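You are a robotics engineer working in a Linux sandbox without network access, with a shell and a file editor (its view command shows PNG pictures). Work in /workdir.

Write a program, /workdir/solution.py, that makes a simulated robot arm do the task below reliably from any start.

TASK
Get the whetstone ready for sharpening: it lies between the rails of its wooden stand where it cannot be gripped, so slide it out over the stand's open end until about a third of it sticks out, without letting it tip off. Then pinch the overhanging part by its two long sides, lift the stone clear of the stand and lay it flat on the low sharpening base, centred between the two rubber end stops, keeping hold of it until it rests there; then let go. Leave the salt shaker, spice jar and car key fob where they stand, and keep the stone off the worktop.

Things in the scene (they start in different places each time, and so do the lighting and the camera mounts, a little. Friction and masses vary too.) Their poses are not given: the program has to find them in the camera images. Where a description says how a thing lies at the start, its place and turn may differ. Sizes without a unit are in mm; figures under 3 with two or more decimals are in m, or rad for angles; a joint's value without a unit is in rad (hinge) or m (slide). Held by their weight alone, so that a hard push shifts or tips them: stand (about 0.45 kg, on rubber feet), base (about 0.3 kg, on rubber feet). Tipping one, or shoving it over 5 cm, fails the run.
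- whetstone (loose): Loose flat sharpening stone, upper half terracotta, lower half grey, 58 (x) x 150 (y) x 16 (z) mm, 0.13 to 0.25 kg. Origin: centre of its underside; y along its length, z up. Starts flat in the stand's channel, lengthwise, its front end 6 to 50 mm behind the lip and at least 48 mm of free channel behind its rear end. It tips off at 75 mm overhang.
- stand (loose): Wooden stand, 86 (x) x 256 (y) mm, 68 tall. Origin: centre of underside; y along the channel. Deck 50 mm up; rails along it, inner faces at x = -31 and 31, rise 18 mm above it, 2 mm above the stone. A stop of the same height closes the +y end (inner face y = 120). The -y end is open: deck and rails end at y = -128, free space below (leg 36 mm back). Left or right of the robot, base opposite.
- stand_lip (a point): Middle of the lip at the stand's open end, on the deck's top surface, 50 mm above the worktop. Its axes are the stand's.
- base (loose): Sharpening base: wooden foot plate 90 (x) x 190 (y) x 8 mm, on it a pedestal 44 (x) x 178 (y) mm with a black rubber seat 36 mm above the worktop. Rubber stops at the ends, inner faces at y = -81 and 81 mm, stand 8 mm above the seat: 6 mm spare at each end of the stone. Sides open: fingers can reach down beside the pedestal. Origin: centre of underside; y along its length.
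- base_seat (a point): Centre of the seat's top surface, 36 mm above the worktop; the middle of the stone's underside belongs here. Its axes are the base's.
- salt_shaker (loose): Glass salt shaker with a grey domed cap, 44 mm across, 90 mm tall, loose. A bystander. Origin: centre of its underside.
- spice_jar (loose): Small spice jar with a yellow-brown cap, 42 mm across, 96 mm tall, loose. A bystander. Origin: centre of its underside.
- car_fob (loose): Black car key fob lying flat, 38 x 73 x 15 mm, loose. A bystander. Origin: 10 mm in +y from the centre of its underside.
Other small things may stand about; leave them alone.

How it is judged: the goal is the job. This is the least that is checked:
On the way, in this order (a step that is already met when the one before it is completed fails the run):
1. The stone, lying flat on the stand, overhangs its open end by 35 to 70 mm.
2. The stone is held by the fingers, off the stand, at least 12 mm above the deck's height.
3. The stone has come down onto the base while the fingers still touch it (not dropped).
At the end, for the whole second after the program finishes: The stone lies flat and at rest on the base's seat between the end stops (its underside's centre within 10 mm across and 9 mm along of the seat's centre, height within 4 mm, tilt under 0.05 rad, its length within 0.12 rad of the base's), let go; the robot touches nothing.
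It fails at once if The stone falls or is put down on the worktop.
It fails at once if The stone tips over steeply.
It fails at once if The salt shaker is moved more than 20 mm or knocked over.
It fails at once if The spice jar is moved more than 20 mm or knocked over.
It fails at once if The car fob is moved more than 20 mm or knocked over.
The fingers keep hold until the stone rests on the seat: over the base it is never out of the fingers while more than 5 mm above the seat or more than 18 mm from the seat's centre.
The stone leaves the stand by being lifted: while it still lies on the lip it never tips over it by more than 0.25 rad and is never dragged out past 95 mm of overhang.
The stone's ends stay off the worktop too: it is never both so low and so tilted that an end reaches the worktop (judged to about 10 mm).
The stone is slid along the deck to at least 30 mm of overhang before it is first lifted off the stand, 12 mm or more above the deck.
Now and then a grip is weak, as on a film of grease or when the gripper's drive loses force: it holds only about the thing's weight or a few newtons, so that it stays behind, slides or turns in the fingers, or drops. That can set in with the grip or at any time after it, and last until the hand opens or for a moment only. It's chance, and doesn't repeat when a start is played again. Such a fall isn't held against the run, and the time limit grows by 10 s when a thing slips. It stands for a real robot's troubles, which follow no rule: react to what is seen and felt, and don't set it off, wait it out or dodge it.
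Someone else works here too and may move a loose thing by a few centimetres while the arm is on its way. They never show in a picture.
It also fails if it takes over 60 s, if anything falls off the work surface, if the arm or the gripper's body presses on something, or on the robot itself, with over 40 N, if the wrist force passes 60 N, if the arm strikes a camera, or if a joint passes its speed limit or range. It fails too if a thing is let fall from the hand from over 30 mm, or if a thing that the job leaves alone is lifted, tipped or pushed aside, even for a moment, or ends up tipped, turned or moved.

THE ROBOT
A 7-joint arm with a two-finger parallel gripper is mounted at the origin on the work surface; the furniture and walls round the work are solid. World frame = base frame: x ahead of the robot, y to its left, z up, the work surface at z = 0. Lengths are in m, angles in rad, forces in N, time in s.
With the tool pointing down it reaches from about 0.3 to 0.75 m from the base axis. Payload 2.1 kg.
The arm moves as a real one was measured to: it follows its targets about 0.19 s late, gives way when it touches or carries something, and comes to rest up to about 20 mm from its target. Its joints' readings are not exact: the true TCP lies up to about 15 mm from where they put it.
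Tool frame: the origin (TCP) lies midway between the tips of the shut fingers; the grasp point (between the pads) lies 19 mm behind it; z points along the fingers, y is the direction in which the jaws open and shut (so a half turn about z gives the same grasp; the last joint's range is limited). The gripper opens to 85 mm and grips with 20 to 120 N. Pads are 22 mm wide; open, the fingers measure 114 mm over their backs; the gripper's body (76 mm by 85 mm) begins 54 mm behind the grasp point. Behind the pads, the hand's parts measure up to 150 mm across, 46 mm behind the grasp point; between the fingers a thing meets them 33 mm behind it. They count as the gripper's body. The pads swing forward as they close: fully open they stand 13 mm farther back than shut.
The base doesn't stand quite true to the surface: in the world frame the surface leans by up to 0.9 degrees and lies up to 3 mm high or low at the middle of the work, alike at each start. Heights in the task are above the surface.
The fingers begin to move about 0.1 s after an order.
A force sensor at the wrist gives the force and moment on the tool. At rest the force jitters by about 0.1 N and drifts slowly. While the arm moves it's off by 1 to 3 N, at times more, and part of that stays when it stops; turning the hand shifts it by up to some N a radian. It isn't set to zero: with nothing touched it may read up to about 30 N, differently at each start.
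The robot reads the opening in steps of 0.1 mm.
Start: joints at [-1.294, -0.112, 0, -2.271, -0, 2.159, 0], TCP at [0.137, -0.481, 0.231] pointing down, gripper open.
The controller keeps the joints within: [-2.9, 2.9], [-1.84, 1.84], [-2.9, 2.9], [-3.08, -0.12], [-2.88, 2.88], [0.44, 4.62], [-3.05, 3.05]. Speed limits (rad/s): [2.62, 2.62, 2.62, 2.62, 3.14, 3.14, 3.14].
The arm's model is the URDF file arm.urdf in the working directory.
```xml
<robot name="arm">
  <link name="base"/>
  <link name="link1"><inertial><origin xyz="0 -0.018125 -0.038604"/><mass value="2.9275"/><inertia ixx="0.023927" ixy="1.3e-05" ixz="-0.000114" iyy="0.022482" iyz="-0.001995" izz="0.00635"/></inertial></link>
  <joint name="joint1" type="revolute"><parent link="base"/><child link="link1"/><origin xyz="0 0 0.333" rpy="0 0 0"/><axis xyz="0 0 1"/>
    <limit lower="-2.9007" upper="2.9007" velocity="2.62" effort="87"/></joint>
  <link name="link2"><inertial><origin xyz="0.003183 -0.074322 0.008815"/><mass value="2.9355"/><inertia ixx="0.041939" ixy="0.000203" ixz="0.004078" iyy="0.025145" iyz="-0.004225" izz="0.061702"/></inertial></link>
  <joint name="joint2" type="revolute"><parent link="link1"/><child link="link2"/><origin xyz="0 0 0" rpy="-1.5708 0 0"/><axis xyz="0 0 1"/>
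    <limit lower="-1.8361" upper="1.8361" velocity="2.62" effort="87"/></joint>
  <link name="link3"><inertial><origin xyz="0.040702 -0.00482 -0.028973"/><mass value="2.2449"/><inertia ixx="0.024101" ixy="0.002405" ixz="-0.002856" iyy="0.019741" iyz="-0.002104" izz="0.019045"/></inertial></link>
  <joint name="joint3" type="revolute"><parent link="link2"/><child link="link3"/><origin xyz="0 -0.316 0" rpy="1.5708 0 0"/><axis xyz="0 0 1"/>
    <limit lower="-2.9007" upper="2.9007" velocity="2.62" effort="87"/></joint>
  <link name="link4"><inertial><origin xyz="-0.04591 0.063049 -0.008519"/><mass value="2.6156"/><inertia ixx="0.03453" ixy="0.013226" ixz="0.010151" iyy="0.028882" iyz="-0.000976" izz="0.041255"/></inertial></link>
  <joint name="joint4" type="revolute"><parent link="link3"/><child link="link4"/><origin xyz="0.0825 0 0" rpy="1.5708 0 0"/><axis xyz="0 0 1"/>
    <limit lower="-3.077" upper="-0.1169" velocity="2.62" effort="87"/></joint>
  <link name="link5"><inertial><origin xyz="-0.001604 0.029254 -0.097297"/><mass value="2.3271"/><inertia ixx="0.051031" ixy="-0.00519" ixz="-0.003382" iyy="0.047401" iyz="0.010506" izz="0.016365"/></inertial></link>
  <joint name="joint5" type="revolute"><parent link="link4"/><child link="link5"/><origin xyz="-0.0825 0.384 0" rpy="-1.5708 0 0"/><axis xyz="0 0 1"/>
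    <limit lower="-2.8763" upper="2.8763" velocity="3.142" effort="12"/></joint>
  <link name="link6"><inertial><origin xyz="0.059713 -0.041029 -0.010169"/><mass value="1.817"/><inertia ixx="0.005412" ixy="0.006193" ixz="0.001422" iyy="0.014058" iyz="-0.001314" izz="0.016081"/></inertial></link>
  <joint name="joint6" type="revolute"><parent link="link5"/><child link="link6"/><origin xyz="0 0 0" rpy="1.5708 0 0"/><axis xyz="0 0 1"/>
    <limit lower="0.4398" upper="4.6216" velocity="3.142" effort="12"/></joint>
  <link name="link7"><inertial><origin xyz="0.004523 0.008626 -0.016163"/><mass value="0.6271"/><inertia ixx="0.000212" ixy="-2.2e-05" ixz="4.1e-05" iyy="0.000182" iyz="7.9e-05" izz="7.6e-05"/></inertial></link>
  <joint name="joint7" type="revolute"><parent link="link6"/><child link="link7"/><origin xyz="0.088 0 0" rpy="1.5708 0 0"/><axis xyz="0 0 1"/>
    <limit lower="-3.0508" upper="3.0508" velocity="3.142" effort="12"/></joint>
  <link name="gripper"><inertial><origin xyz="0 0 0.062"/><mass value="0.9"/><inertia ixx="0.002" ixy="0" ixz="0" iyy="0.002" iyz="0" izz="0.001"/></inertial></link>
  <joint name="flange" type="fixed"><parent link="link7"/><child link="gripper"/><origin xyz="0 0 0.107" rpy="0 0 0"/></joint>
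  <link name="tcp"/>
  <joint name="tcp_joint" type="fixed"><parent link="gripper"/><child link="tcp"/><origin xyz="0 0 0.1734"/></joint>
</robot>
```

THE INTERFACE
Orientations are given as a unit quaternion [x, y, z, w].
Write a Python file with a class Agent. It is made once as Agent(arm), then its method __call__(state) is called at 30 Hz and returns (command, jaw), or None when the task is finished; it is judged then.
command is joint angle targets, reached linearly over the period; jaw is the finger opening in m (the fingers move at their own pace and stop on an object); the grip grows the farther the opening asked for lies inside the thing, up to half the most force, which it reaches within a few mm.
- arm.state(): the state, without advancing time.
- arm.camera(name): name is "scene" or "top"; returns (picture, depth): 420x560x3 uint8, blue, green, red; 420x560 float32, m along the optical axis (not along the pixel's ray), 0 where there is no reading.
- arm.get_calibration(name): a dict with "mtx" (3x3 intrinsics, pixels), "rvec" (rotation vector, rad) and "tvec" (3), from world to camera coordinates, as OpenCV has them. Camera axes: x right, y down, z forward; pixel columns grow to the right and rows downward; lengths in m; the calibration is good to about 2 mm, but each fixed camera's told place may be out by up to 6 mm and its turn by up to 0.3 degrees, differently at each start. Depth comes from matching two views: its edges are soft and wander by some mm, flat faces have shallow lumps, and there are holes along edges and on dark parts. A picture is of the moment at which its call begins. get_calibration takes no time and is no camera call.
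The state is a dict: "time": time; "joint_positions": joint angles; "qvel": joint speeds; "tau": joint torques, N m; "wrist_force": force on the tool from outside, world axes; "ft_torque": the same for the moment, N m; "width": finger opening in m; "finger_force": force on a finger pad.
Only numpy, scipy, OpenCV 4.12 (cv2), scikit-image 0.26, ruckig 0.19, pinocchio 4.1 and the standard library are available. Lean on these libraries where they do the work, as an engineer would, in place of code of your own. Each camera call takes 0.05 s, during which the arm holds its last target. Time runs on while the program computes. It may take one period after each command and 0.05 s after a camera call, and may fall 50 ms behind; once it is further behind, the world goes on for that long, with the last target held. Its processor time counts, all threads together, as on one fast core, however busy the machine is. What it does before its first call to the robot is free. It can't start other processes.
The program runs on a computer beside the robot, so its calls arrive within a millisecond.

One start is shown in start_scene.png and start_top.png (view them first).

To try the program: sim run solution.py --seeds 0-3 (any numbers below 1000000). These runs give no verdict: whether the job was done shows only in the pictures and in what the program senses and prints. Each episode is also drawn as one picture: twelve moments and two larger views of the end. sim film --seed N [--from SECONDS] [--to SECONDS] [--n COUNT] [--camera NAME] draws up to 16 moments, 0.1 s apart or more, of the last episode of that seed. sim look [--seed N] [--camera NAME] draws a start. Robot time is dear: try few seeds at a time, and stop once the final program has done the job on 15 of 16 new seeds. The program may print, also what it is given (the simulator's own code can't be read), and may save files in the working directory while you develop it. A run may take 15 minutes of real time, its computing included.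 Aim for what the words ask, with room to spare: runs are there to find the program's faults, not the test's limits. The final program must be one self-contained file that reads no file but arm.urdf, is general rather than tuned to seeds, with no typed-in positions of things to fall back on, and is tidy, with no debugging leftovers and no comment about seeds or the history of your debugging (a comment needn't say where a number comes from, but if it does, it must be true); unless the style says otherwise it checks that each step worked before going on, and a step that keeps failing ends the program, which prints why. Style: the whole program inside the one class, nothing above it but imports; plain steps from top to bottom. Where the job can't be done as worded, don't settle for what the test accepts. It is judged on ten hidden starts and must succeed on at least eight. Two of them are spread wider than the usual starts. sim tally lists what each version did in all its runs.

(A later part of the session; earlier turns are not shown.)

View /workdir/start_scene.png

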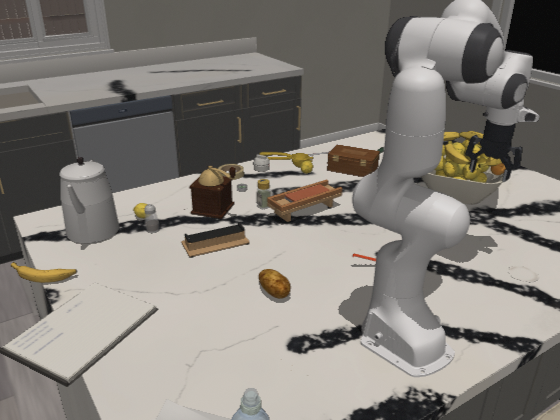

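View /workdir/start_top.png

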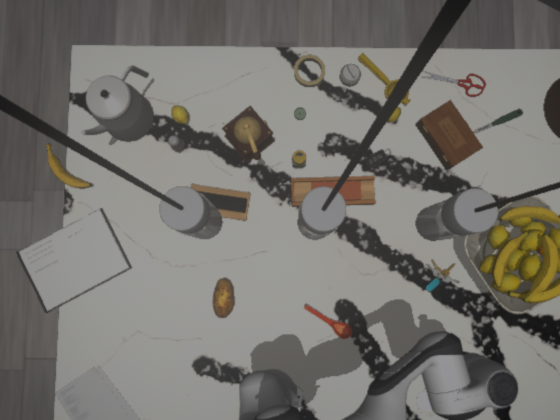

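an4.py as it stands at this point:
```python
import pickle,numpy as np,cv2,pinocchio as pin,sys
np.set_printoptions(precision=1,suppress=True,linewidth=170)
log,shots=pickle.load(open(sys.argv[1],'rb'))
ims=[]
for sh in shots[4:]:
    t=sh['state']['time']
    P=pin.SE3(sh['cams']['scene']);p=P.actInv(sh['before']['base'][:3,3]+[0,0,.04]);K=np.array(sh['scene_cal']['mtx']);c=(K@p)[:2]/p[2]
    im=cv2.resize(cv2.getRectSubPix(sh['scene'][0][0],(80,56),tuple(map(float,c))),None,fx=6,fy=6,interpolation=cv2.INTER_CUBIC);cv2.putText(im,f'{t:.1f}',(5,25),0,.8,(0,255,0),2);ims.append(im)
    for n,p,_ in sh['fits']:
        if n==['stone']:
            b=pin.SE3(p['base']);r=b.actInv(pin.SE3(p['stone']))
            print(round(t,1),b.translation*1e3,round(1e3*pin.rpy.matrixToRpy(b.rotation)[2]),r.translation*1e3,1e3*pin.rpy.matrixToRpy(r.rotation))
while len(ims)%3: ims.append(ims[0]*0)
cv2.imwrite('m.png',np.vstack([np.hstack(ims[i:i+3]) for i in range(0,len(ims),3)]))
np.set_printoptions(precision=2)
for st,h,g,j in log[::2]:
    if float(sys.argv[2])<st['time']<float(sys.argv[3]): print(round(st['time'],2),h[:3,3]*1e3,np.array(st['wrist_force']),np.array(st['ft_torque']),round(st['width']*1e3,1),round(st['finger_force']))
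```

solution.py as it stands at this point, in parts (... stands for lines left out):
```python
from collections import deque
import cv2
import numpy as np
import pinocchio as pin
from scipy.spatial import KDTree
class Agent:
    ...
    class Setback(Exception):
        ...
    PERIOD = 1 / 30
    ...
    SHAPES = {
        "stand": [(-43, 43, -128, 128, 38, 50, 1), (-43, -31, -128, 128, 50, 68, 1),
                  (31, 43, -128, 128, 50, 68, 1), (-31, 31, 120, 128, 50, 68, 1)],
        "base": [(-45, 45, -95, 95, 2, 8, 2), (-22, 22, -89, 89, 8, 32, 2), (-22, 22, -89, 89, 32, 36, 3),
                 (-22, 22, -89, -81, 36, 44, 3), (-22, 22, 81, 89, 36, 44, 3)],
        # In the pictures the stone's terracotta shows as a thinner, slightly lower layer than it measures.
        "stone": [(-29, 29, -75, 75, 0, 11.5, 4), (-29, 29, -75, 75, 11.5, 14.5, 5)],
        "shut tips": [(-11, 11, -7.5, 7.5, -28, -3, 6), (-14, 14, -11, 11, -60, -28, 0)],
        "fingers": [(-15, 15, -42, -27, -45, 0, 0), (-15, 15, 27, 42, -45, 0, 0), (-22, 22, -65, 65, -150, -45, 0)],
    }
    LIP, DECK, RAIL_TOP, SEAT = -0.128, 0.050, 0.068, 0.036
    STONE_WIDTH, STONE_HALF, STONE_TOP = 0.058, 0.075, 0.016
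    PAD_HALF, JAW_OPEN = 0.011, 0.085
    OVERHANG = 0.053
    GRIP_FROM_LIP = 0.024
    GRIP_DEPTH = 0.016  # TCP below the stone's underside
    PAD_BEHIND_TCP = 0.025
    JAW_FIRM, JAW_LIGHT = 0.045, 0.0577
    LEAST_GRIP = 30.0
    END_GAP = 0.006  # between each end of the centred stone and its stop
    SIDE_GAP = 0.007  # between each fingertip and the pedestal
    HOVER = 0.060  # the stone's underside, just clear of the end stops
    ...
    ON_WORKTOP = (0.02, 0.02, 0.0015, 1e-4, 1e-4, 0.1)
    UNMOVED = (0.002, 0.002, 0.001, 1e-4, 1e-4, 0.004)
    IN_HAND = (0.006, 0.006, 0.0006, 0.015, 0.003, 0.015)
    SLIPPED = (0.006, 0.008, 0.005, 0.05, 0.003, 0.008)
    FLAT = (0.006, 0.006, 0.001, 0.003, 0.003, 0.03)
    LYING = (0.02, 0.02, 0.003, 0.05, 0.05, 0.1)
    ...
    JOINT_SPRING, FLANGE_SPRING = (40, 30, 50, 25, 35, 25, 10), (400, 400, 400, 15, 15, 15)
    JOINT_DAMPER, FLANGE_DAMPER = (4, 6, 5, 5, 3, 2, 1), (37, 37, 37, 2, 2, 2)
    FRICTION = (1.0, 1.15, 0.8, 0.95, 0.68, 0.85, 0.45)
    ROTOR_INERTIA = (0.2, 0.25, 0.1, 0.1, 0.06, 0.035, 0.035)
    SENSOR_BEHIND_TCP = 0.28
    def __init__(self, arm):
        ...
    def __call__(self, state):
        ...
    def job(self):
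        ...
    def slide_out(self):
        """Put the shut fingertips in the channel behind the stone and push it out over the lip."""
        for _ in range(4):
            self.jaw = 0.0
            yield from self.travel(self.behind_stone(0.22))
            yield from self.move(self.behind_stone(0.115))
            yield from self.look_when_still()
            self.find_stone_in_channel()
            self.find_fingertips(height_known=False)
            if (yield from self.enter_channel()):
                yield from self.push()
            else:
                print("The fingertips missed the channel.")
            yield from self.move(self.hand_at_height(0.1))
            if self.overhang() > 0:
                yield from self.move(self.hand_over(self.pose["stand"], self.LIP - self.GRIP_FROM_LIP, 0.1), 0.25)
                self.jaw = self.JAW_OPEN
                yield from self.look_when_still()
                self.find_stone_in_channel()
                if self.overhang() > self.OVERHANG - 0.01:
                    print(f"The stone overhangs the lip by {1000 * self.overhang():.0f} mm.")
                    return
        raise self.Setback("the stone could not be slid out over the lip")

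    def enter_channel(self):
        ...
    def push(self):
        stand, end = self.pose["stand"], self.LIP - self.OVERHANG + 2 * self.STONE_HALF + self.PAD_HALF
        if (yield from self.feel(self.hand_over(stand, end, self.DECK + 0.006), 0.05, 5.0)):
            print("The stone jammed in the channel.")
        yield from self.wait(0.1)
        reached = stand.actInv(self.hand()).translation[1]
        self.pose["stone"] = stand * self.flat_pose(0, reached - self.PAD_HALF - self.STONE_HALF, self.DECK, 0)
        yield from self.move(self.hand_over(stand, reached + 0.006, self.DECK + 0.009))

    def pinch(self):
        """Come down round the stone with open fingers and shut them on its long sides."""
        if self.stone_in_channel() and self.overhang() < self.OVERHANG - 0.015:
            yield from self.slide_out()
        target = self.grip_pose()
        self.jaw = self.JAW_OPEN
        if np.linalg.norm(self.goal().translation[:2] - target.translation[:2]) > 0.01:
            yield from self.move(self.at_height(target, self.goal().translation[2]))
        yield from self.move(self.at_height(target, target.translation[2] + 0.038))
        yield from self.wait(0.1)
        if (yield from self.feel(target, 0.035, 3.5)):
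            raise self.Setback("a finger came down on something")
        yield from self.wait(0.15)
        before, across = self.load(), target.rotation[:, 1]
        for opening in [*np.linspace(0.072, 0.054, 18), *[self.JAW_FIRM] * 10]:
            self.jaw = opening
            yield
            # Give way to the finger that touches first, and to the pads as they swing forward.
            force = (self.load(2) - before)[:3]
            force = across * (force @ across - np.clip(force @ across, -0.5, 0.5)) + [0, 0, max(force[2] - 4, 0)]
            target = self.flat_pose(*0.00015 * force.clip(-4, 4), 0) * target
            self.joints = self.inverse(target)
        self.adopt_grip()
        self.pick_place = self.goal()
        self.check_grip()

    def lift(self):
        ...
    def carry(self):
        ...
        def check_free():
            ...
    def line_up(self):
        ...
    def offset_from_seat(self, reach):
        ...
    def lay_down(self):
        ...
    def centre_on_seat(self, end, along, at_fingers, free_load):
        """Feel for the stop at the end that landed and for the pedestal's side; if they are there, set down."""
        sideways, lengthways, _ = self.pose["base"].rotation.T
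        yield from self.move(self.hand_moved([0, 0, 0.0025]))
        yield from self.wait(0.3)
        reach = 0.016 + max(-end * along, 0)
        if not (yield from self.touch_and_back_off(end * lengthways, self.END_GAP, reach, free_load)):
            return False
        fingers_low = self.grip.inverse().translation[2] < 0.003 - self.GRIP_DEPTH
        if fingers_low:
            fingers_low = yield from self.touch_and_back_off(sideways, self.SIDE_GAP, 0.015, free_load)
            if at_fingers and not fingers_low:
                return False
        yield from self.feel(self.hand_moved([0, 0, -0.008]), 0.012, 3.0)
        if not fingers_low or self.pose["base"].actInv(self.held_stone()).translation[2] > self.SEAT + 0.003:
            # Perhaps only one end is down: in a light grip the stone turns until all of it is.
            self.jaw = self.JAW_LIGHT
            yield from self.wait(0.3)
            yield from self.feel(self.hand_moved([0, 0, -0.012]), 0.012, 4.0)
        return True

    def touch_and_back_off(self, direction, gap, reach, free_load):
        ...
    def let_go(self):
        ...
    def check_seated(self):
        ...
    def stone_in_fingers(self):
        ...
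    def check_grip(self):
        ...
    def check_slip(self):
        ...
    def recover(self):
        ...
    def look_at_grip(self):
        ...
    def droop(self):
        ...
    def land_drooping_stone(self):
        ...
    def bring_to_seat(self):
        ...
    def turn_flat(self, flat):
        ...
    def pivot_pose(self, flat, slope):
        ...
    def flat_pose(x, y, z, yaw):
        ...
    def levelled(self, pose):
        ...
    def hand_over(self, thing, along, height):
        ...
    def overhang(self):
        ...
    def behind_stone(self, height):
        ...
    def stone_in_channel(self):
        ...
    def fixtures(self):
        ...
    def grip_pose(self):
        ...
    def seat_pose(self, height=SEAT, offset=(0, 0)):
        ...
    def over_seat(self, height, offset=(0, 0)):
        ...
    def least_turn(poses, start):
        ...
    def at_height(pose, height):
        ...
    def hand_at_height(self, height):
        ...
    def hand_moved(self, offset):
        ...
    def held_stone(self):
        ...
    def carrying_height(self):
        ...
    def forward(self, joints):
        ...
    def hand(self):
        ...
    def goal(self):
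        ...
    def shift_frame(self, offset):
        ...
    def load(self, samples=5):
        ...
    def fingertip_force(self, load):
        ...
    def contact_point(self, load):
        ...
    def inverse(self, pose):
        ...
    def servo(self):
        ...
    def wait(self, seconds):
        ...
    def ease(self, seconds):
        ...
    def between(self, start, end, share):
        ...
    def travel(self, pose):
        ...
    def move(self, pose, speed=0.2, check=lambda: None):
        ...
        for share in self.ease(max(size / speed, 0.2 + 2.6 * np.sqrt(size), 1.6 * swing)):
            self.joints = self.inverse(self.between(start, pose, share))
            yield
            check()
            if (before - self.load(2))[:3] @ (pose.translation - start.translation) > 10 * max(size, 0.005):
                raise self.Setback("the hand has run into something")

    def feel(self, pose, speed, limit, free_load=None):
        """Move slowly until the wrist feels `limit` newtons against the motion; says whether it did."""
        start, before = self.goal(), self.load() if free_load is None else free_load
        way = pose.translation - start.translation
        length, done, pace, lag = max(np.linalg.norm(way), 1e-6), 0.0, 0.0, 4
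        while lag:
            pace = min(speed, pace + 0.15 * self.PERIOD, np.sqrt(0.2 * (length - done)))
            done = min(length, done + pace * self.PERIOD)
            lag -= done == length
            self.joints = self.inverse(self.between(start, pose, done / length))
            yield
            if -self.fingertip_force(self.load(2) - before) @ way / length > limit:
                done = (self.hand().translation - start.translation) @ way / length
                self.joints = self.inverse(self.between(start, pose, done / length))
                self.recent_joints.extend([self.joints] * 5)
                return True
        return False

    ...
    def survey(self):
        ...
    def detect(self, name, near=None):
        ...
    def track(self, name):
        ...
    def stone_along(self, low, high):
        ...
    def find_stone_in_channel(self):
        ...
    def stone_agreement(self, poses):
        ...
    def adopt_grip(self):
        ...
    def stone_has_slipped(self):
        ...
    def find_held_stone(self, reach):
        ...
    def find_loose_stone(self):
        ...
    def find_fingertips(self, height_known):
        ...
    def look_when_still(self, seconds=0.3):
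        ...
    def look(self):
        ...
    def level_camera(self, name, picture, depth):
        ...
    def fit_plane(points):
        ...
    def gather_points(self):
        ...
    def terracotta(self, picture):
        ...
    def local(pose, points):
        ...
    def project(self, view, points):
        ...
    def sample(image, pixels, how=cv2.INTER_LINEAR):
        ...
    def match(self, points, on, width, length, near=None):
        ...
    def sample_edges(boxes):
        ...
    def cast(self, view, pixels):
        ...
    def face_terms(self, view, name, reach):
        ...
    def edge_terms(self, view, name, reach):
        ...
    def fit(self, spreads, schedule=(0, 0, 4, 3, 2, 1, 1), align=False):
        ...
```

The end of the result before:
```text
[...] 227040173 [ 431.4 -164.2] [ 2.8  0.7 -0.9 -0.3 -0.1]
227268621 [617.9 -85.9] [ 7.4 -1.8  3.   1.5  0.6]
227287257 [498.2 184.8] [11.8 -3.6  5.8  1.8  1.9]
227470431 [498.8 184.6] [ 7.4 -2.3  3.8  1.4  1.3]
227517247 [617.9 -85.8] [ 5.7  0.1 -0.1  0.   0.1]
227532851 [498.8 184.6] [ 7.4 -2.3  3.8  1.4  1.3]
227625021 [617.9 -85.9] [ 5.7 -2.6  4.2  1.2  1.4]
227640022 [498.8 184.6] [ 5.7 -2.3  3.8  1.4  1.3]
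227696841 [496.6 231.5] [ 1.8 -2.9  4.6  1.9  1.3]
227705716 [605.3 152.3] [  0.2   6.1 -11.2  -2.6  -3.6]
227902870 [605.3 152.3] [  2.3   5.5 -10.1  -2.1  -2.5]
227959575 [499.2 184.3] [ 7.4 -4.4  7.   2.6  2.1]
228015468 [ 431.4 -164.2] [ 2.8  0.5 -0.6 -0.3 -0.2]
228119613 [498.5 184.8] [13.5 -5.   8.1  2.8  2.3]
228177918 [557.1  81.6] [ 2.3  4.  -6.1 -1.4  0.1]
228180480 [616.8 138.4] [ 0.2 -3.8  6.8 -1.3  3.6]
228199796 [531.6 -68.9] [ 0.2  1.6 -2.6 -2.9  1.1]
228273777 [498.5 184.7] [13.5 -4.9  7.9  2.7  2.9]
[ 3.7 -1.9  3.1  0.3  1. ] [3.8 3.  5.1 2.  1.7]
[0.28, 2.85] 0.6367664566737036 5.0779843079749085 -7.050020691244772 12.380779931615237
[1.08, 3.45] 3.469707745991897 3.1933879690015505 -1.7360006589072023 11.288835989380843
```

```bash
cd /workdir && cat > e7.py <<'EOF'
exec(open('ed.py').read())
rep("    PAD_HALF, JAW_OPEN = 0.011, 0.085\n","    PAD_HALF, JAW_OPEN = 0.011, 0.085\n")
rep('''    END_GAP =''','''    RAIL_GAP = 0.0235  # between the shut fingertips and each rail
    END_GAP =''')
rep('''                yield from self.push()
            else:
                print("The fingertips missed the channel.")
            yield from self.move(self.hand_at_height(0.1))
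''','''                yield from self.push()
                yield from self.touch_rail()
            else:
                print("The fingertips missed the channel.")
                yield from self.move(self.hand_at_height(0.1))
''')
rep('''        yield from self.move(self.hand_over(stand, reached + 0.006, self.DECK + 0.009))
''','''
    def touch_rail(self):
        """Feel for a rail, which tells where across the stand the fingertips really are, and leave the channel."""
        stand = self.pose["stand"]
        across, along = stand.rotation[:, 0], stand.actInv(self.hand()).translation[1] + 0.008
        yield from self.move(self.hand_over(stand * self.flat_pose(0.008, 0, 0, 0), along, self.DECK + 0.007))
        yield from self.wait(0.2)
        if (yield from self.feel(self.hand_moved(across * 0.03), 0.016, 0.9)):
            self.shift_frame(across * (self.RAIL_GAP - stand.actInv(self.hand()).translation[0]))
        yield from self.move(self.hand_over(stand, along, 0.1))
''')
rep("self.feel(target, 0.035, 3.5)","self.feel(target, 0.035, 3.5, pad_limit=0.2)")
rep('''    def feel(self, pose, speed, limit, free_load=None):
        """Move slowly until the wrist feels `limit` newtons against the motion; says whether it did."""''','''    def feel(self, pose, speed, limit, free_load=None, pad_limit=np.inf):
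        """Move slowly until the wrist feels `limit` newtons against it, or a pad `pad_limit`; says whether one did."""''')
rep('''            if -self.fingertip_force(self.load(2) - before) @ way / length > limit:
''','''            resistance = -self.fingertip_force(self.load(2) - before) @ way / length
            if resistance > limit or self.state["finger_force"] > pad_limit:
''')
save()
EOF
python3 e7.py; awk 'length>120{print FILENAME": "FNR": "length}' solution.py
cat >> tap.py <<'EOF'
    def touch_rail(self):
        f = self.frame.translation.copy()
        yield from _C.touch_rail(self)
        print(round(self.state["time"], 1), "rail", (f - self.frame.translation) * 1e3)
    def adopt_grip(self):
        _C.adopt_grip(self)
    def __call__(self, st):
        if 0.054 < self.jaw <= 0.072 and self.grip is None and st["finger_force"] > 0.25 and st["time"] > getattr(self, "tt", 0) + 3 and st["width"] > self.jaw:
            self.tt = st["time"]; print(round(st["time"], 1), "first pad contact at", round(st["width"] * 1e3, 1))
        return _C.__call__(self, st)
EOF
cat solution.py devtail.py away.py tap.py > dev.py; sim run dev.py --seeds 101-102 | cut -c1-200;  sim run dev.py --seeds 105 | cut -c1-200
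```

```text
seed 101: ran (37.13 s, 1.52 s of it while the program computed)
  peaks (forces smoothed over 0.04 s; joint_speed as a share of its limit): {'wrist_N': 6.56, 'joint_speed': 0.62}
  printed:
    12.1 rail [11.8  0.6 -0.1]
    The stone overhangs the lip by 49 mm.
    16.8 first pad contact at 58.4
    23.0 off [-6.6 -5.7 22.6] rpy [14.5 -0.3 -9.8]
    25.6 off [-0.2 -0.1  1.8] rpy [23.3 -2.1 -5.9]
    end 1.0 at fingers False hand depth -13.5
    27.5 probe 0.006 True net shift 0.4
    28.9 probe 0.007 True net shift 1.3
    The stone lies on the base, 2.8 mm across and -2.4 mm along from the seat's centre.
    clear view [ 5.  -1.3 37.4] -0.015
    data/r_228482312.pkl
seed 102: ran (34.03 s, 1.53 s of it while the program computed)
  peaks (forces smoothed over 0.04 s; joint_speed as a share of its limit): {'wrist_N': 7.49, 'joint_speed': 0.58}; upsets: ['base was moved 26 mm at 2.1 s']
  printed:
    11.5 rail [15.  -1.3 -0.1]
    The stone overhangs the lip by 53 mm.
    16.1 first pad contact at 58.4
    21.0 off [ 1.5 -2.3 22.7] rpy [ 18.8  -2.6 -13.1]
    23.5 off [2.8 0.2 0.1] rpy [11.2 -4.5 44.8]
    end 1.0 at fingers True hand depth -14.4
    25.4 probe 0.006 True net shift -1.7
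    26.7 probe 0.007 True net shift 0.2
    The stone lies on the base, 3.7 mm across and -2.0 mm along from the seat's centre.
    clear view [ 1.9 -3.1 37.2] -0.013
    data/r_228477764.pkl
seed 101 drawn, picture: /workdir/pics/film_71_101.png
seed 102 drawn, picture: /workdir/pics/film_71_102.png
2 run
seed 105: ran (36.42 s, 1.62 s of it while the program computed)
  peaks (forces smoothed over 0.04 s; joint_speed as a share of its limit): {'wrist_N': 7.23, 'joint_speed': 0.6}; upsets: ['base was moved 29 mm at 19.6 s']
  printed:
    12.3 rail [ 8.2 -0.  -0. ]
    The stone overhangs the lip by 51 mm.
    16.8 first pad contact at 63.6
    21.9 off [-19.8 -13.1  25.3] rpy [ 13.7  -4.8 -16.3]
    23.2 off [-2.2 -0.2 24.1] rpy [ 5.  -5.  -4.9]
    25.7 off [ 1.1 -0.5  0.2] rpy [ 6.6 -4.3 -2.2]
    end -1.0 at fingers True hand depth -13.4
    27.6 probe 0.006 True net shift -1.9
    28.9 probe 0.007 True net shift -1.1
    The stone lies on the base, -0.1 mm across and -2.9 mm along from the seat's centre.
    clear view [-0.9 -0.1 39.7] -0.008
    data/r_228532107.pkl
seed 105 drawn, picture: /workdir/pics/film_72_105.png
1 run
```

```bash
cd /workdir && python3 - <<'EOF'
import pickle,numpy as np
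np.set_printoptions(precision=2,suppress=True,linewidth=170)
for f in ('228482312','227625021'):
    log,shots=pickle.load(open(f'data/r_{f}.pkl','rb'))
    i=next(i for i in range(1,len(log)-30) if log[i-1][3]>.08 and abs(log[i][3]-.072)<1e-4)
    print(f,[p['stand'][:3,3]*1e3 for _,p,_ in shots[1]['fits'][:2]+shots[2]['fits']])
    for st,h,g,j in log[i-8:i+36:2]: print(round(st['time'],2),h[:3,3]*1e3,g[:3,3]*1e3,np.array(st['wrist_force']),np.array(st['ft_torque']),round(st['width']*1e3,1),round(st['finger_force'],1))
EOF
```

```text
228482312 [array([615.61, -83.95,   0.56]), array([615.61, -83.95,   0.56]), array([618.04, -85.86,  -0.79]), array([618.21, -85.91,  -0.93])]
15.92 [ 625.76 -238.07   33.88] [ 625.82 -237.66   33.79] [  5.95 -10.01  -2.33] [0.24 0.03 0.43] 85.0 0.0
15.98 [ 625.69 -238.08   33.38] [ 625.82 -237.66   33.21] [  6.09 -10.02  -2.59] [0.27 0.03 0.43] 85.0 0.0
16.05 [ 625.68 -238.07   33.35] [ 625.82 -237.66   33.21] [ 6.45 -9.92 -2.17] [0.24 0.03 0.44] 85.0 0.0
16.12 [ 625.68 -238.06   33.34] [ 625.82 -237.66   33.21] [ 6.33 -9.93 -2.29] [0.26 0.02 0.45] 85.0 0.0
16.18 [ 625.69 -238.03   33.35] [ 625.82 -237.66   33.21] [ 6.53 -9.73 -2.35] [0.25 0.03 0.43] 85.0 0.0
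16.25 [ 625.69 -238.02   33.34] [ 625.82 -237.66   33.21] [ 6.25 -9.97 -2.54] [0.24 0.03 0.45] 85.0 0.0
16.32 [ 625.69 -238.02   33.34] [ 625.82 -237.66   33.21] [ 6.53 -9.91 -2.32] [0.22 0.04 0.46] 81.6 0.0
16.38 [ 625.7  -238.01   33.33] [ 625.82 -237.66   33.21] [ 6.48 -9.63 -2.35] [0.27 0.01 0.43] 72.7 0.0
16.45 [ 625.71 -237.98   33.34] [ 625.82 -237.66   33.21] [ 6.15 -9.97 -2.53] [0.26 0.03 0.44] 67.9 0.0
16.52 [ 625.71 -237.97   33.33] [ 625.82 -237.66   33.21] [ 6.4  -9.99 -2.31] [0.24 0.05 0.44] 65.8 0.0
16.58 [ 625.71 -237.96   33.33] [ 625.82 -237.66   33.21] [ 6.57 -9.5  -2.54] [0.25 0.02 0.44] 63.6 0.0
16.65 [ 625.71 -237.95   33.33] [ 625.82 -237.66   33.21] [ 7.09 -9.79 -1.98] [ 0.24 -0.1   0.44] 61.6 0.1
16.72 [ 625.75 -237.92   33.33] [ 625.82 -237.66   33.21] [ 6.63 -9.49 -2.51] [ 0.31 -0.01  0.44] 59.4 0.1
16.78 [ 625.82 -237.87   33.38] [ 625.82 -237.66   33.2 ] [ 6.01 -9.76  0.58] [0.37 0.13 0.45] 57.7 28.0
16.85 [ 625.96 -237.87   33.69] [ 625.82 -237.66   33.2 ] [  6.21 -10.18  -0.92] [0.13 0.15 0.48] 57.2 63.3
16.92 [ 625.96 -237.86   33.69] [ 625.81 -237.67   33.2 ] [  6.6  -10.24  -0.73] [0.16 0.07 0.45] 57.2 63.3
16.98 [ 625.96 -237.87   33.69] [ 625.81 -237.67   33.21] [ 6.5  -9.94 -0.6 ] [0.22 0.04 0.45] 57.2 63.3
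17.05 [ 625.96 -237.87   33.69] [ 625.81 -237.67   33.21] [ 6.49 -9.93 -0.7 ] [0.23 0.07 0.44] 57.2 63.3
17.12 [ 625.82 -237.88   33.69] [ 625.67 -237.67   33.21] [  6.45 -10.06  -0.6 ] [0.2  0.07 0.45] 57.2 63.3
17.18 [ 625.82 -237.87   33.69] [ 625.67 -237.67   33.21] [  6.55 -10.04  -0.8 ] [0.18 0.08 0.45] 57.2 63.3
17.25 [ 625.86 -237.83   33.72] [ 625.66 -237.67   33.42] [  6.26 -10.08  -0.85] [0.1  0.1  0.45] 57.2 63.3
17.32 [ 626.   -237.82   34.02] [ 625.66 -237.67   34.66] [ 6.3  -9.5  -3.85] [0.19 0.08 0.46] 57.1 63.8
227625021 [array([615.27, -83.82,   0.71]), array([615.27, -83.82,   0.71]), array([617.81, -85.8 ,  -0.73]), array([617.88, -85.88,  -0.8 ])]
15.08 [ 625.6  -238.07   33.95] [ 625.57 -237.6    33.86] [ 6.24 -9.49 -2.51] [0.23 0.02 0.44] 85.0 0.0
15.15 [ 625.53 -238.09   33.46] [ 625.57 -237.6    33.27] [ 6.65 -9.8  -2.1 ] [0.24 0.03 0.45] 85.0 0.0
15.22 [ 625.53 -238.08   33.44] [ 625.57 -237.6    33.27] [ 6.59 -9.64 -1.74] [0.23 0.   0.45] 85.0 0.0
15.28 [ 625.54 -238.05   33.43] [ 625.57 -237.6    33.27] [ 6.18 -9.58 -1.98] [0.22 0.03 0.45] 85.0 0.0
15.35 [ 625.55 -238.01   33.43] [ 625.57 -237.6    33.27] [ 6.17 -9.99 -2.36] [0.25 0.04 0.45] 85.0 0.0
15.42 [ 625.56 -237.99   33.42] [ 625.57 -237.6    33.27] [ 6.6  -9.73 -2.19] [0.24 0.02 0.43] 85.0 0.0
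15.48 [ 625.56 -237.99   33.43] [ 625.57 -237.6    33.27] [ 6.39 -9.77 -2.18] [0.25 0.01 0.44] 81.6 0.0
15.55 [ 625.56 -237.98   33.42] [ 625.57 -237.6    33.27] [ 6.38 -9.74 -1.99] [0.26 0.01 0.43] 72.7 0.0
15.62 [ 625.49 -238.04   33.4 ] [ 625.57 -237.6    33.27] [  4.39 -10.48  -0.06] [0.11 0.62 0.49] 67.9 1.1
15.68 [ 625.44 -238.03   33.35] [ 625.57 -237.6    33.27] [  4.65 -10.08  -0.54] [0.18 0.52 0.46] 65.8 0.9
15.75 [ 625.13 -238.19   33.31] [ 625.21 -237.62   33.27] [ 4.76 -9.71 -0.94] [0.24 0.41 0.45] 63.6 0.5
15.82 [ 624.4  -238.34   33.22] [ 624.85 -237.64   33.27] [ 4.41 -9.75 -1.05] [0.24 0.47 0.45] 61.6 0.7
15.88 [ 623.89 -238.39   33.17] [ 624.54 -237.65   33.27] [  4.01 -10.12  -0.76] [0.22 0.58 0.47] 59.4 0.9
15.95 [ 623.68 -238.47   33.53] [ 624.15 -237.67   33.27] [ 4.68 -9.77  0.09] [0.34 0.58 0.47] 57.9 40.6
16.02 [ 623.6  -238.29   33.84] [ 623.68 -237.7    33.27] [  5.63 -10.53  -2.36] [0.09 0.23 0.46] 57.5 63.0
16.08 [ 623.63 -238.26   33.69] [ 623.39 -237.71   33.27] [  4.96 -10.56   0.5 ] [0.16 0.49 0.48] 57.5 63.4
16.15 [ 623.65 -238.25   33.74] [ 623.27 -237.72   33.27] [  4.99 -10.28   0.16] [0.15 0.5  0.5 ] 57.5 63.4
16.22 [ 623.6  -238.26   33.76] [ 623.01 -237.73   33.27] [  6.07 -10.51  -0.25] [0.12 0.31 0.48] 57.5 63.4
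16.28 [ 625.63 -238.13   33.79] [ 624.83 -237.64   33.27] [  5.59 -10.55  -0.49] [0.09 0.31 0.5 ] 57.5 63.3
16.35 [ 625.63 -238.13   33.77] [ 624.83 -237.64   33.27] [  5.86 -10.44  -0.09] [0.11 0.34 0.47] 57.5 63.3
16.42 [ 625.65 -237.97   33.87] [ 624.8  -237.64   33.49] [  6.71 -10.07  -1.98] [0.09 0.08 0.46] 57.5 63.1
16.48 [ 625.66 -237.68   34.08] [ 624.8  -237.64   34.73] [ 6.38 -9.86 -3.71] [0.17 0.07 0.45] 57.5 63.2
```

```bash
cd /workdir && python3 an4.py data/r_228482312.pkl 27.4 30.8
```

View /workdir/m.png

```text
23.0 [669.1 248.4  -1. ] -73 [-6.1 -5.6 58.5] [14.5 -0.3 -4.1]
25.6 [669.6 248.6  -1.1] -68 [-0.8  0.3 38.1] [23.3 -2.1 -5.2]
31.7 [668.8 248.2  -0.7] -68 [ 2.8 -2.4 36.4] [-0.5 -3.2 -9.7]
35.4 [667.9 248.9  -0.7] -68 [ 5.  -1.3 37.4] [  0.8  -3.  -14.8]
27.43 [667.57 198.92  23.29] [ 6.83 -9.25 -3.56] [ 0.42 -0.04  0.47] 57.1 64
27.49 [667.57 198.91  23.28] [ 6.82 -9.23 -3.47] [ 0.42 -0.07  0.47] 57.1 64
27.56 [667.58 198.88  23.28] [ 6.81 -8.89 -3.56] [ 0.48 -0.08  0.46] 57.1 64
27.62 [667.61 198.75  23.29] [ 6.83 -9.01 -3.48] [ 0.47 -0.06  0.47] 57.1 64
27.69 [667.77 198.5   23.36] [ 6.57 -9.47 -3.75] [0.44 0.02 0.5 ] 57.1 64
27.76 [668.1  198.15  23.66] [ 6.52 -9.74 -4.02] [0.32 0.03 0.5 ] 57.1 64
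27.82 [668.52 197.61  23.89] [ 6.57 -9.82 -4.14] [0.23 0.01 0.47] 57.1 64
27.89 [669.16 196.99  23.83] [ 6.53 -9.73 -4.13] [0.26 0.03 0.49] 57.1 64
27.96 [669.97 196.57  23.6 ] [  6.29 -10.02  -4.34] [0.31 0.06 0.51] 57.1 64
28.02 [670.66 196.42  23.49] [  6.01 -10.13  -3.82] [0.3  0.09 0.54] 57.1 64
28.09 [671.23 196.51  23.56] [ 6.04 -9.97 -3.81] [0.26 0.1  0.51] 57.1 64
28.16 [671.94 196.64  23.74] [ 6.29 -9.89 -4.24] [0.25 0.06 0.5 ] 57.1 64
28.23 [672.84 196.69  23.8 ] [ 5.93 -9.78 -4.68] [0.26 0.02 0.49] 57.1 64
28.29 [673.13 196.58  23.71] [ 4.91 -9.49 -3.42] [0.46 0.41 0.47] 57.1 64
28.36 [673.14 196.61  23.7 ] [  5.51 -10.11  -3.36] [0.34 0.22 0.48] 57.1 64
28.43 [673.05 196.61  23.63] [ 6.63 -9.72 -3.35] [0.35 0.08 0.47] 57.1 64
28.49 [672.78 196.77  23.52] [ 7.38 -9.72 -3.84] [ 0.25 -0.18  0.41] 57.1 64
28.56 [671.63 196.92  23.25] [ 7.45 -9.89 -4.06] [ 0.33 -0.22  0.4 ] 57.1 64
28.62 [670.1  197.03  23.09] [ 7.51 -9.55 -3.83] [ 0.35 -0.2   0.38] 57.1 64
28.69 [669.15 197.15  23.18] [  7.4  -10.04  -3.89] [ 0.33 -0.17  0.4 ] 57.1 64
28.76 [668.9  197.17  23.26] [ 7.43 -9.87 -3.66] [ 0.39 -0.15  0.43] 57.1 64
28.82 [668.87 197.16  23.24] [ 7.49 -9.73 -3.77] [ 0.39 -0.22  0.4 ] 57.1 64
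28.89 [668.76 197.14  23.22] [ 7.5  -9.57 -3.73] [ 0.36 -0.2   0.41] 57.1 64
28.96 [668.66 197.11  23.25] [ 7.26 -9.83 -3.82] [ 0.39 -0.19  0.42] 57.1 64
29.02 [668.46 197.06  23.08] [ 7.28 -9.67 -3.59] [ 0.43 -0.23  0.38] 57.1 64
29.09 [668.4  197.06  22.72] [ 7.05 -9.88 -2.9 ] [ 0.42 -0.21  0.39] 57.1 64
29.16 [668.37 197.08  22.49] [  7.24 -10.24  -2.51] [ 0.4  -0.21  0.41] 57.1 64
29.23 [668.3  197.09  22.34] [  7.26 -10.38  -2.39] [ 0.38 -0.24  0.37] 57.1 64
29.29 [668.29 197.07  22.16] [ 7.16 -9.9  -2.28] [ 0.46 -0.24  0.38] 57.1 64
29.36 [668.27 197.06  21.9 ] [  7.22 -10.03  -1.72] [ 0.49 -0.25  0.37] 57.1 64
29.43 [668.2  197.09  21.61] [  7.28 -10.44  -1.61] [ 0.49 -0.3   0.35] 57.1 64
29.49 [668.12 197.11  21.33] [  7.11 -10.93  -1.48] [ 0.47 -0.3   0.35] 57.1 64
29.56 [668.13 197.08  21.08] [  6.91 -10.62  -0.9 ] [ 0.53 -0.29  0.36] 57.1 64
29.62 [668.12 197.06  20.75] [  6.89 -10.31  -0.14] [ 0.54 -0.25  0.39] 57.1 65
29.69 [668.14 197.06  20.62] [  6.94 -10.68   0.34] [ 0.55 -0.21  0.39] 57.1 65
29.76 [667.98 197.12  21.11] [ 6.71 -9.82 -2.2 ] [ 0.28 -0.03  0.48] 58.8 0
29.82 [666.86 197.31  20.92] [ 6.78 -9.9  -2.44] [ 0.31 -0.01  0.47] 62.8 0
29.89 [666.08 197.68  20.47] [ 6.58 -9.32 -2.3 ] [0.3  0.01 0.48] 66.8 0
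29.96 [665.67 197.84  20.16] [ 6.31 -9.45 -2.78] [0.32 0.02 0.49] 70.8 0
30.02 [665.64 197.82  20.13] [ 6.76 -9.72 -2.6 ] [ 0.29 -0.01  0.48] 74.8 0
30.09 [665.64 197.83  20.13] [  6.95 -10.12  -2.59] [ 0.28 -0.    0.5 ] 78.9 0
30.16 [665.64 197.82  20.13] [ 6.75 -9.79 -2.77] [0.31 0.02 0.48] 79.1 0
30.23 [665.64 197.82  20.13] [ 6.59 -9.84 -2.68] [ 0.29 -0.02  0.48] 79.1 0
30.29 [665.64 197.82  20.13] [  7.09 -10.13  -2.6 ] [ 0.29 -0.01  0.47] 79.1 0
30.36 [665.64 197.82  20.13] [ 6.49 -9.96 -2.76] [0.3  0.   0.47] 79.1 0
30.43 [665.79 197.88  20.51] [ 6.66 -9.68 -3.35] [ 0.3  -0.    0.49] 79.1 0
30.49 [666.19 198.07  22.47] [ 6.64 -9.91 -3.88] [ 0.28 -0.02  0.46] 79.1 0
30.56 [666.34 198.34  26.94] [  6.5  -10.02  -3.75] [ 0.3  -0.02  0.47] 79.1 0
30.62 [666.23 198.62  34.22] [ 6.56 -8.96 -3.03] [ 0.3  -0.02  0.47] 79.1 0
30.69 [666.25 198.8   44.09] [ 6.12 -9.21 -3.63] [ 0.32 -0.01  0.48] 79.1 0
30.76 [666.26 198.7   55.79] [ 6.1  -9.53 -3.09] [0.3  0.01 0.47] 79.1 0
```

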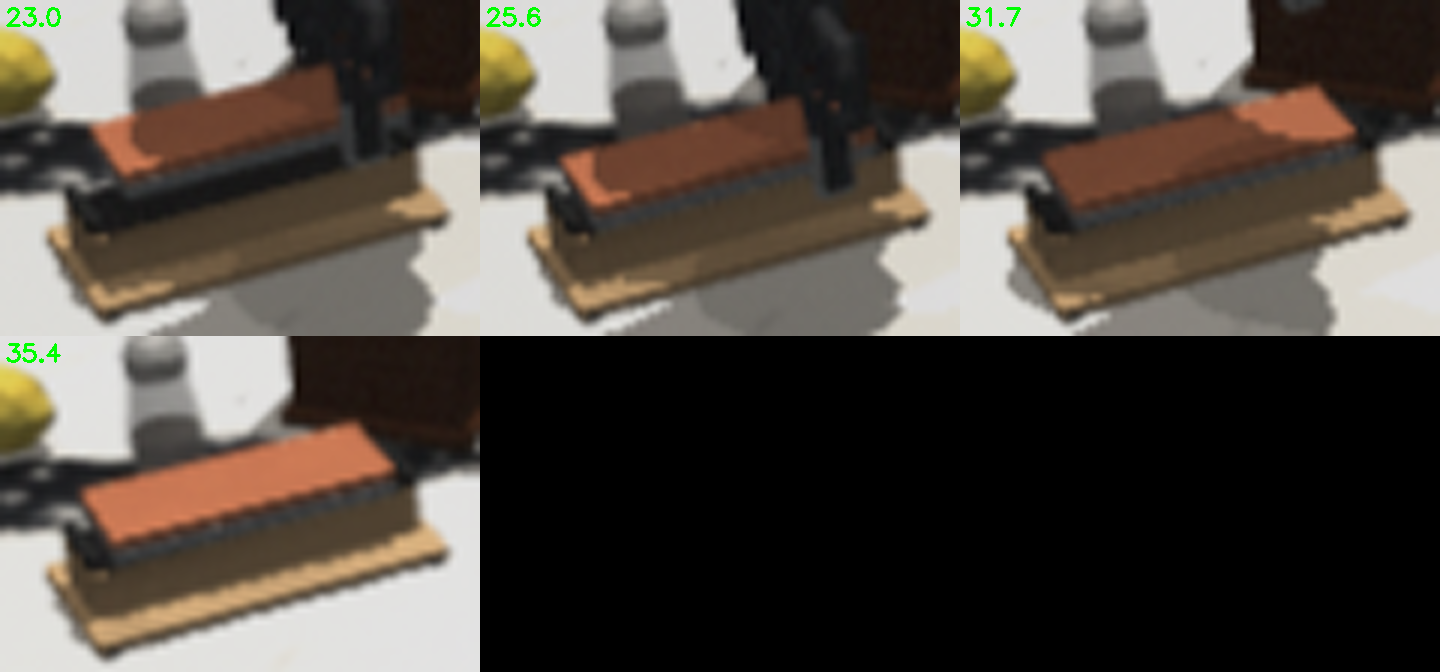

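```bash
cd /workdir && cat > e8.py <<'EOF'
exec(open('ed.py').read())
rep("RAIL_GAP = 0.0235","RAIL_GAP = 0.021")
rep("self.hand_moved([0, 0, 0.0025])","self.hand_moved([0, 0, 0.004])")
rep("self.hand_moved([0, 0, -0.008]), 0.012, 3.0","self.hand_moved([0, 0, -0.009]), 0.012, 3.0")
rep("< 0.003 - self.GRIP_DEPTH","< 0.004 - self.GRIP_DEPTH")
save()
EOF
python3 e8.py; sed -n 92,290p solution.py; sim run solution.py --seeds 200-203
```

```text
    # ---------------------------------------------------------------- the job

    def job(self):
        self.survey()
        yield from self.slide_out()
        for attempt in range(5):
            try:
                if attempt:
                    yield from self.recover()
                if self.grip is None:
                    yield from self.pinch()
                    yield from self.lift()
                yield from self.carry()
                yield from self.line_up()
                yield from self.lay_down()
                yield from self.let_go()
                yield from self.check_seated()
                return
            except self.Setback as reason:
                print(f"Setback: {reason}.")
        raise self.Setback("the stone could not be laid on the base in five tries")

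    def slide_out(self):
        """Put the shut fingertips in the channel behind the stone and push it out over the lip."""
        for _ in range(4):
            self.jaw = 0.0
            yield from self.travel(self.behind_stone(0.22))
            yield from self.move(self.behind_stone(0.115))
            yield from self.look_when_still()
            self.find_stone_in_channel()
            self.find_fingertips(height_known=False)
            if (yield from self.enter_channel()):
                yield from self.push()
                yield from self.touch_rail()
            else:
                print("The fingertips missed the channel.")
                yield from self.move(self.hand_at_height(0.1))
            if self.overhang() > 0:
                yield from self.move(self.hand_over(self.pose["stand"], self.LIP - self.GRIP_FROM_LIP, 0.1), 0.25)
                self.jaw = self.JAW_OPEN
                yield from self.look_when_still()
                self.find_stone_in_channel()
                if self.overhang() > self.OVERHANG - 0.01:
                    print(f"The stone overhangs the lip by {1000 * self.overhang():.0f} mm.")
                    return
        raise self.Setback("the stone could not be slid out over the lip")

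    def enter_channel(self):
        """Feel down for the deck, which also tells how high the fingertips really are."""
        yield from self.move(self.behind_stone(0.08))
        yield from self.wait(0.15)
        touched = yield from self.feel(self.behind_stone(self.DECK - 0.012), 0.022, 2.5)
        error = self.DECK - self.pose["stand"].actInv(self.hand()).translation[2]
        if not touched or error < -0.01:
            return False
        self.shift_frame([0, 0, error])
        yield from self.move(self.behind_stone(self.DECK + 0.006))
        yield from self.wait(0.15)
        return True

    def push(self):
        stand, end = self.pose["stand"], self.LIP - self.OVERHANG + 2 * self.STONE_HALF + self.PAD_HALF
        if (yield from self.feel(self.hand_over(stand, end, self.DECK + 0.006), 0.05, 5.0)):
            print("The stone jammed in the channel.")
        yield from self.wait(0.1)
        reached = stand.actInv(self.hand()).translation[1]
        self.pose["stone"] = stand * self.flat_pose(0, reached - self.PAD_HALF - self.STONE_HALF, self.DECK, 0)

    def touch_rail(self):
        """Feel for a rail, which tells where across the stand the fingertips really are, and leave the channel."""
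        stand = self.pose["stand"]
        across, along = stand.rotation[:, 0], stand.actInv(self.hand()).translation[1] + 0.008
        yield from self.move(self.hand_over(stand * self.flat_pose(0.008, 0, 0, 0), along, self.DECK + 0.007))
        yield from self.wait(0.2)
        if (yield from self.feel(self.hand_moved(across * 0.03), 0.016, 0.9)):
            self.shift_frame(across * (self.RAIL_GAP - stand.actInv(self.hand()).translation[0]))
        yield from self.move(self.hand_over(stand, along, 0.1))

    def pinch(self):
        """Come down round the stone with open fingers and shut them on its long sides."""
        if self.stone_in_channel() and self.overhang() < self.OVERHANG - 0.015:
            yield from self.slide_out()
        target = self.grip_pose()
        self.jaw = self.JAW_OPEN
        if np.linalg.norm(self.goal().translation[:2] - target.translation[:2]) > 0.01:
            yield from self.move(self.at_height(target, self.goal().translation[2]))
        yield from self.move(self.at_height(target, target.translation[2] + 0.038))
        yield from self.wait(0.1)
        if (yield from self.feel(target, 0.035, 3.5, pad_limit=0.2)):
            raise self.Setback("a finger came down on something")
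        yield from self.wait(0.15)
        before, across = self.load(), target.rotation[:, 1]
        for opening in [*np.linspace(0.072, 0.054, 18), *[self.JAW_FIRM] * 10]:
            self.jaw = opening
            yield
            # Give way to the finger that touches first, and to the pads as they swing forward.
            force = (self.load(2) - before)[:3]
            force = across * (force @ across - np.clip(force @ across, -0.5, 0.5)) + [0, 0, max(force[2] - 4, 0)]
            target = self.flat_pose(*0.00015 * force.clip(-4, 4), 0) * target
            self.joints = self.inverse(target)
        self.adopt_grip()
        self.pick_place = self.goal()
        self.check_grip()

    def lift(self):
        """Lift just clear of the rails and see that the whole stone has come along."""
        yield from self.move(self.hand_moved([0, 0, 0.022]), 0.035, self.check_grip)
        yield from self.look_when_still(0.15)
        self.check_slip()
        self.track("base")

    def carry(self):
        height = self.carrying_height()
        rise = height - self.held_stone().translation[2]
        yield from self.move(self.hand_moved([0, 0, rise]), 0.2, self.check_grip)
        self.pick_place, before, axis = None, self.load(), self.hand().rotation[:, 2]

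        def check_free():
            self.check_grip()
            change, tilt = self.load(3) - before, np.linalg.norm(self.hand().rotation[:, 2] - axis)
            if np.linalg.norm(change[3:]) > 0.45 + 2 * tilt or change[2] > 5 + 4 * tilt:
                raise self.Setback("the stone has struck something")

        yield from self.move(self.over_seat(height), 0.22, check_free)
        yield from self.move(self.over_seat(self.HOVER), 0.2, check_free)

    def line_up(self):
        """Bring the stone over the seat by sight."""
        for _ in range(3):
            yield from self.look_when_still()
            if np.hypot(*self.offset_from_seat(6)[:2]) < 0.015:
                return
            yield from self.move(self.over_seat(self.HOVER))
        raise self.Setback("the stone cannot be lined up with the seat")

    def offset_from_seat(self, reach):
        """How far the held stone is seen to be from the seat's centre: across, along and up."""
        self.check_slip()
        self.find_held_stone(reach)
        self.track("base")
        return self.pose["base"].actInv(self.held_stone()).translation - [0, 0, self.SEAT]

    def lay_down(self):
        """Lower the stone until it lands, centre it by touch and set it down; if it lands high, try beside that."""
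        aim, camera_side = (0, 0), np.sign(self.pose["base"].actInv(self.cameras["scene"]["pose"].translation)[0])
        for attempt in range(7):
            yield from self.move(self.over_seat(self.HOVER - 0.006, aim))
            yield from self.wait(0.2)
            free_load = self.load()
            touched = yield from self.feel(self.over_seat(self.SEAT - 0.01, aim), 0.014, 3.0)
            yield from self.wait(0.1)
            contact = self.contact_point(self.load(3) - free_load)
            end, at_fingers = np.sign(self.pose["base"].actInv(contact)[1]), abs(self.hand().actInv(contact)[0]) < 0.075
            self.look()
            across, along, height = self.offset_from_seat(2)
            # Sideways tries swing wider and wider, first towards the camera, which tends to see the stone too near.
            other_side = np.sign(0.002 * camera_side - across) * min(0.005 + 0.0015 * attempt, 0.01)
            if not touched or max(abs(across), abs(along)) > 0.015:
                print("The stone missed the seat.")
                yield from self.move(self.hand_at_height(self.over_seat(self.HOVER).translation[2]))
                yield from self.move(self.over_seat(self.HOVER))
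                yield from self.line_up()
                aim = (0, 0)
            elif at_fingers and height > 0.011 and attempt < 3:
                print("A fingertip came down on the seat.")
                aim = (other_side, along)
            elif (yield from self.centre_on_seat(end, along, at_fingers, free_load)):
                return
            else:
                print("The stone did not come down between the stops.")
                aim = (other_side if at_fingers and attempt else across, along - end * max(0.006, end * along))
        raise self.Setback("the stone does not go between the stops")

    def centre_on_seat(self, end, along, at_fingers, free_load):
        """Feel for the stop at the end that landed and for the pedestal's side; if they are there, set down."""
        sideways, lengthways, _ = self.pose["base"].rotation.T
        yield from self.move(self.hand_moved([0, 0, 0.004]))
        yield from self.wait(0.3)
        reach = 0.016 + max(-end * along, 0)
        if not (yield from self.touch_and_back_off(end * lengthways, self.END_GAP, reach, free_load)):
            return False
        fingers_low = self.grip.inverse().translation[2] < 0.004 - self.GRIP_DEPTH
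        if fingers_low:
            fingers_low = yield from self.touch_and_back_off(sideways, self.SIDE_GAP, 0.015, free_load)
            if at_fingers and not fingers_low:
                return False
        yield from self.feel(self.hand_moved([0, 0, -0.009]), 0.012, 3.0)
        if not fingers_low or self.pose["base"].actInv(self.held_stone()).translation[2] > self.SEAT + 0.003:
            # Perhaps only one end is down: in a light grip the stone turns until all of it is.
            self.jaw = self.JAW_LIGHT
            yield from self.wait(0.3)
            yield from self.feel(self.hand_moved([0, 0, -0.012]), 0.012, 4.0)
        return True

    def touch_and_back_off(self, direction, gap, reach, free_load):
        """Feel for the base in one direction and go back by `gap`, or to the start; says whether it was felt."""
        start = self.goal()
        touched = yield from self.feel(self.hand_moved(direction * reach), 0.012, 0.8, free_load)
        yield from self.move(self.hand_moved(-direction * gap) if touched else start)
seed 200: ran (36.18 s, 1.57 s of it while the program computed)
  peaks (forces smoothed over 0.04 s; joint_speed as a share of its limit): {'wrist_N': 6.88, 'joint_speed': 0.59}
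  printed:
    The stone overhangs the lip by 51 mm.
    The stone did not come down between the stops.
    The stone lies on the base, 0.7 mm across and -0.3 mm along from the seat's centre.
seed 201: ran (43.23 s, 1.87 s of it while the program computed)
  peaks (forces smoothed over 0.04 s; joint_speed as a share of its limit): {'wrist_N': 6.67, 'joint_speed': 0.63}
  printed:
    The stone overhangs the lip by 49 mm.
    The stone did not come down between the stops.
    The stone did not come down between the stops.
    The stone lies on the base, -2.7 mm across and 3.7 mm along from the seat's centre.
seed 202: ran (31.57 s, 1.43 s of it while the program computed)
  peaks (forces smoothed over 0.04 s; joint_speed as a share of its limit): {'wrist_N': 7.18, 'joint_speed': 0.63}
  printed:
    The stone overhangs the lip by 50 mm.
    The stone lies on the base, -0.0 mm across and -2.6 mm along from the seat's centre.
seed 203: ran (31.37 s, 1.43 s of it while the program computed)
  peaks (forces smoothed over 0.04 s; joint_speed as a share of its limit): {'wrist_N': 6.74, 'joint_speed': 0.58}; upsets: ['base was moved 23 mm at 15.3 s']
  printed:
    The stone overhangs the lip by 52 mm.
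    The stone lies on the base, -3.1 mm across and 1.7 mm along from the seat's centre.
seed 200 drawn, picture: /workdir/pics/film_76_200.png
seed 201 drawn, picture: /workdir/pics/film_76_201.png
seed 202 drawn, picture: /workdir/pics/film_76_202.png
seed 203 drawn, picture: /workdir/pics/film_76_203.png
4 run
```

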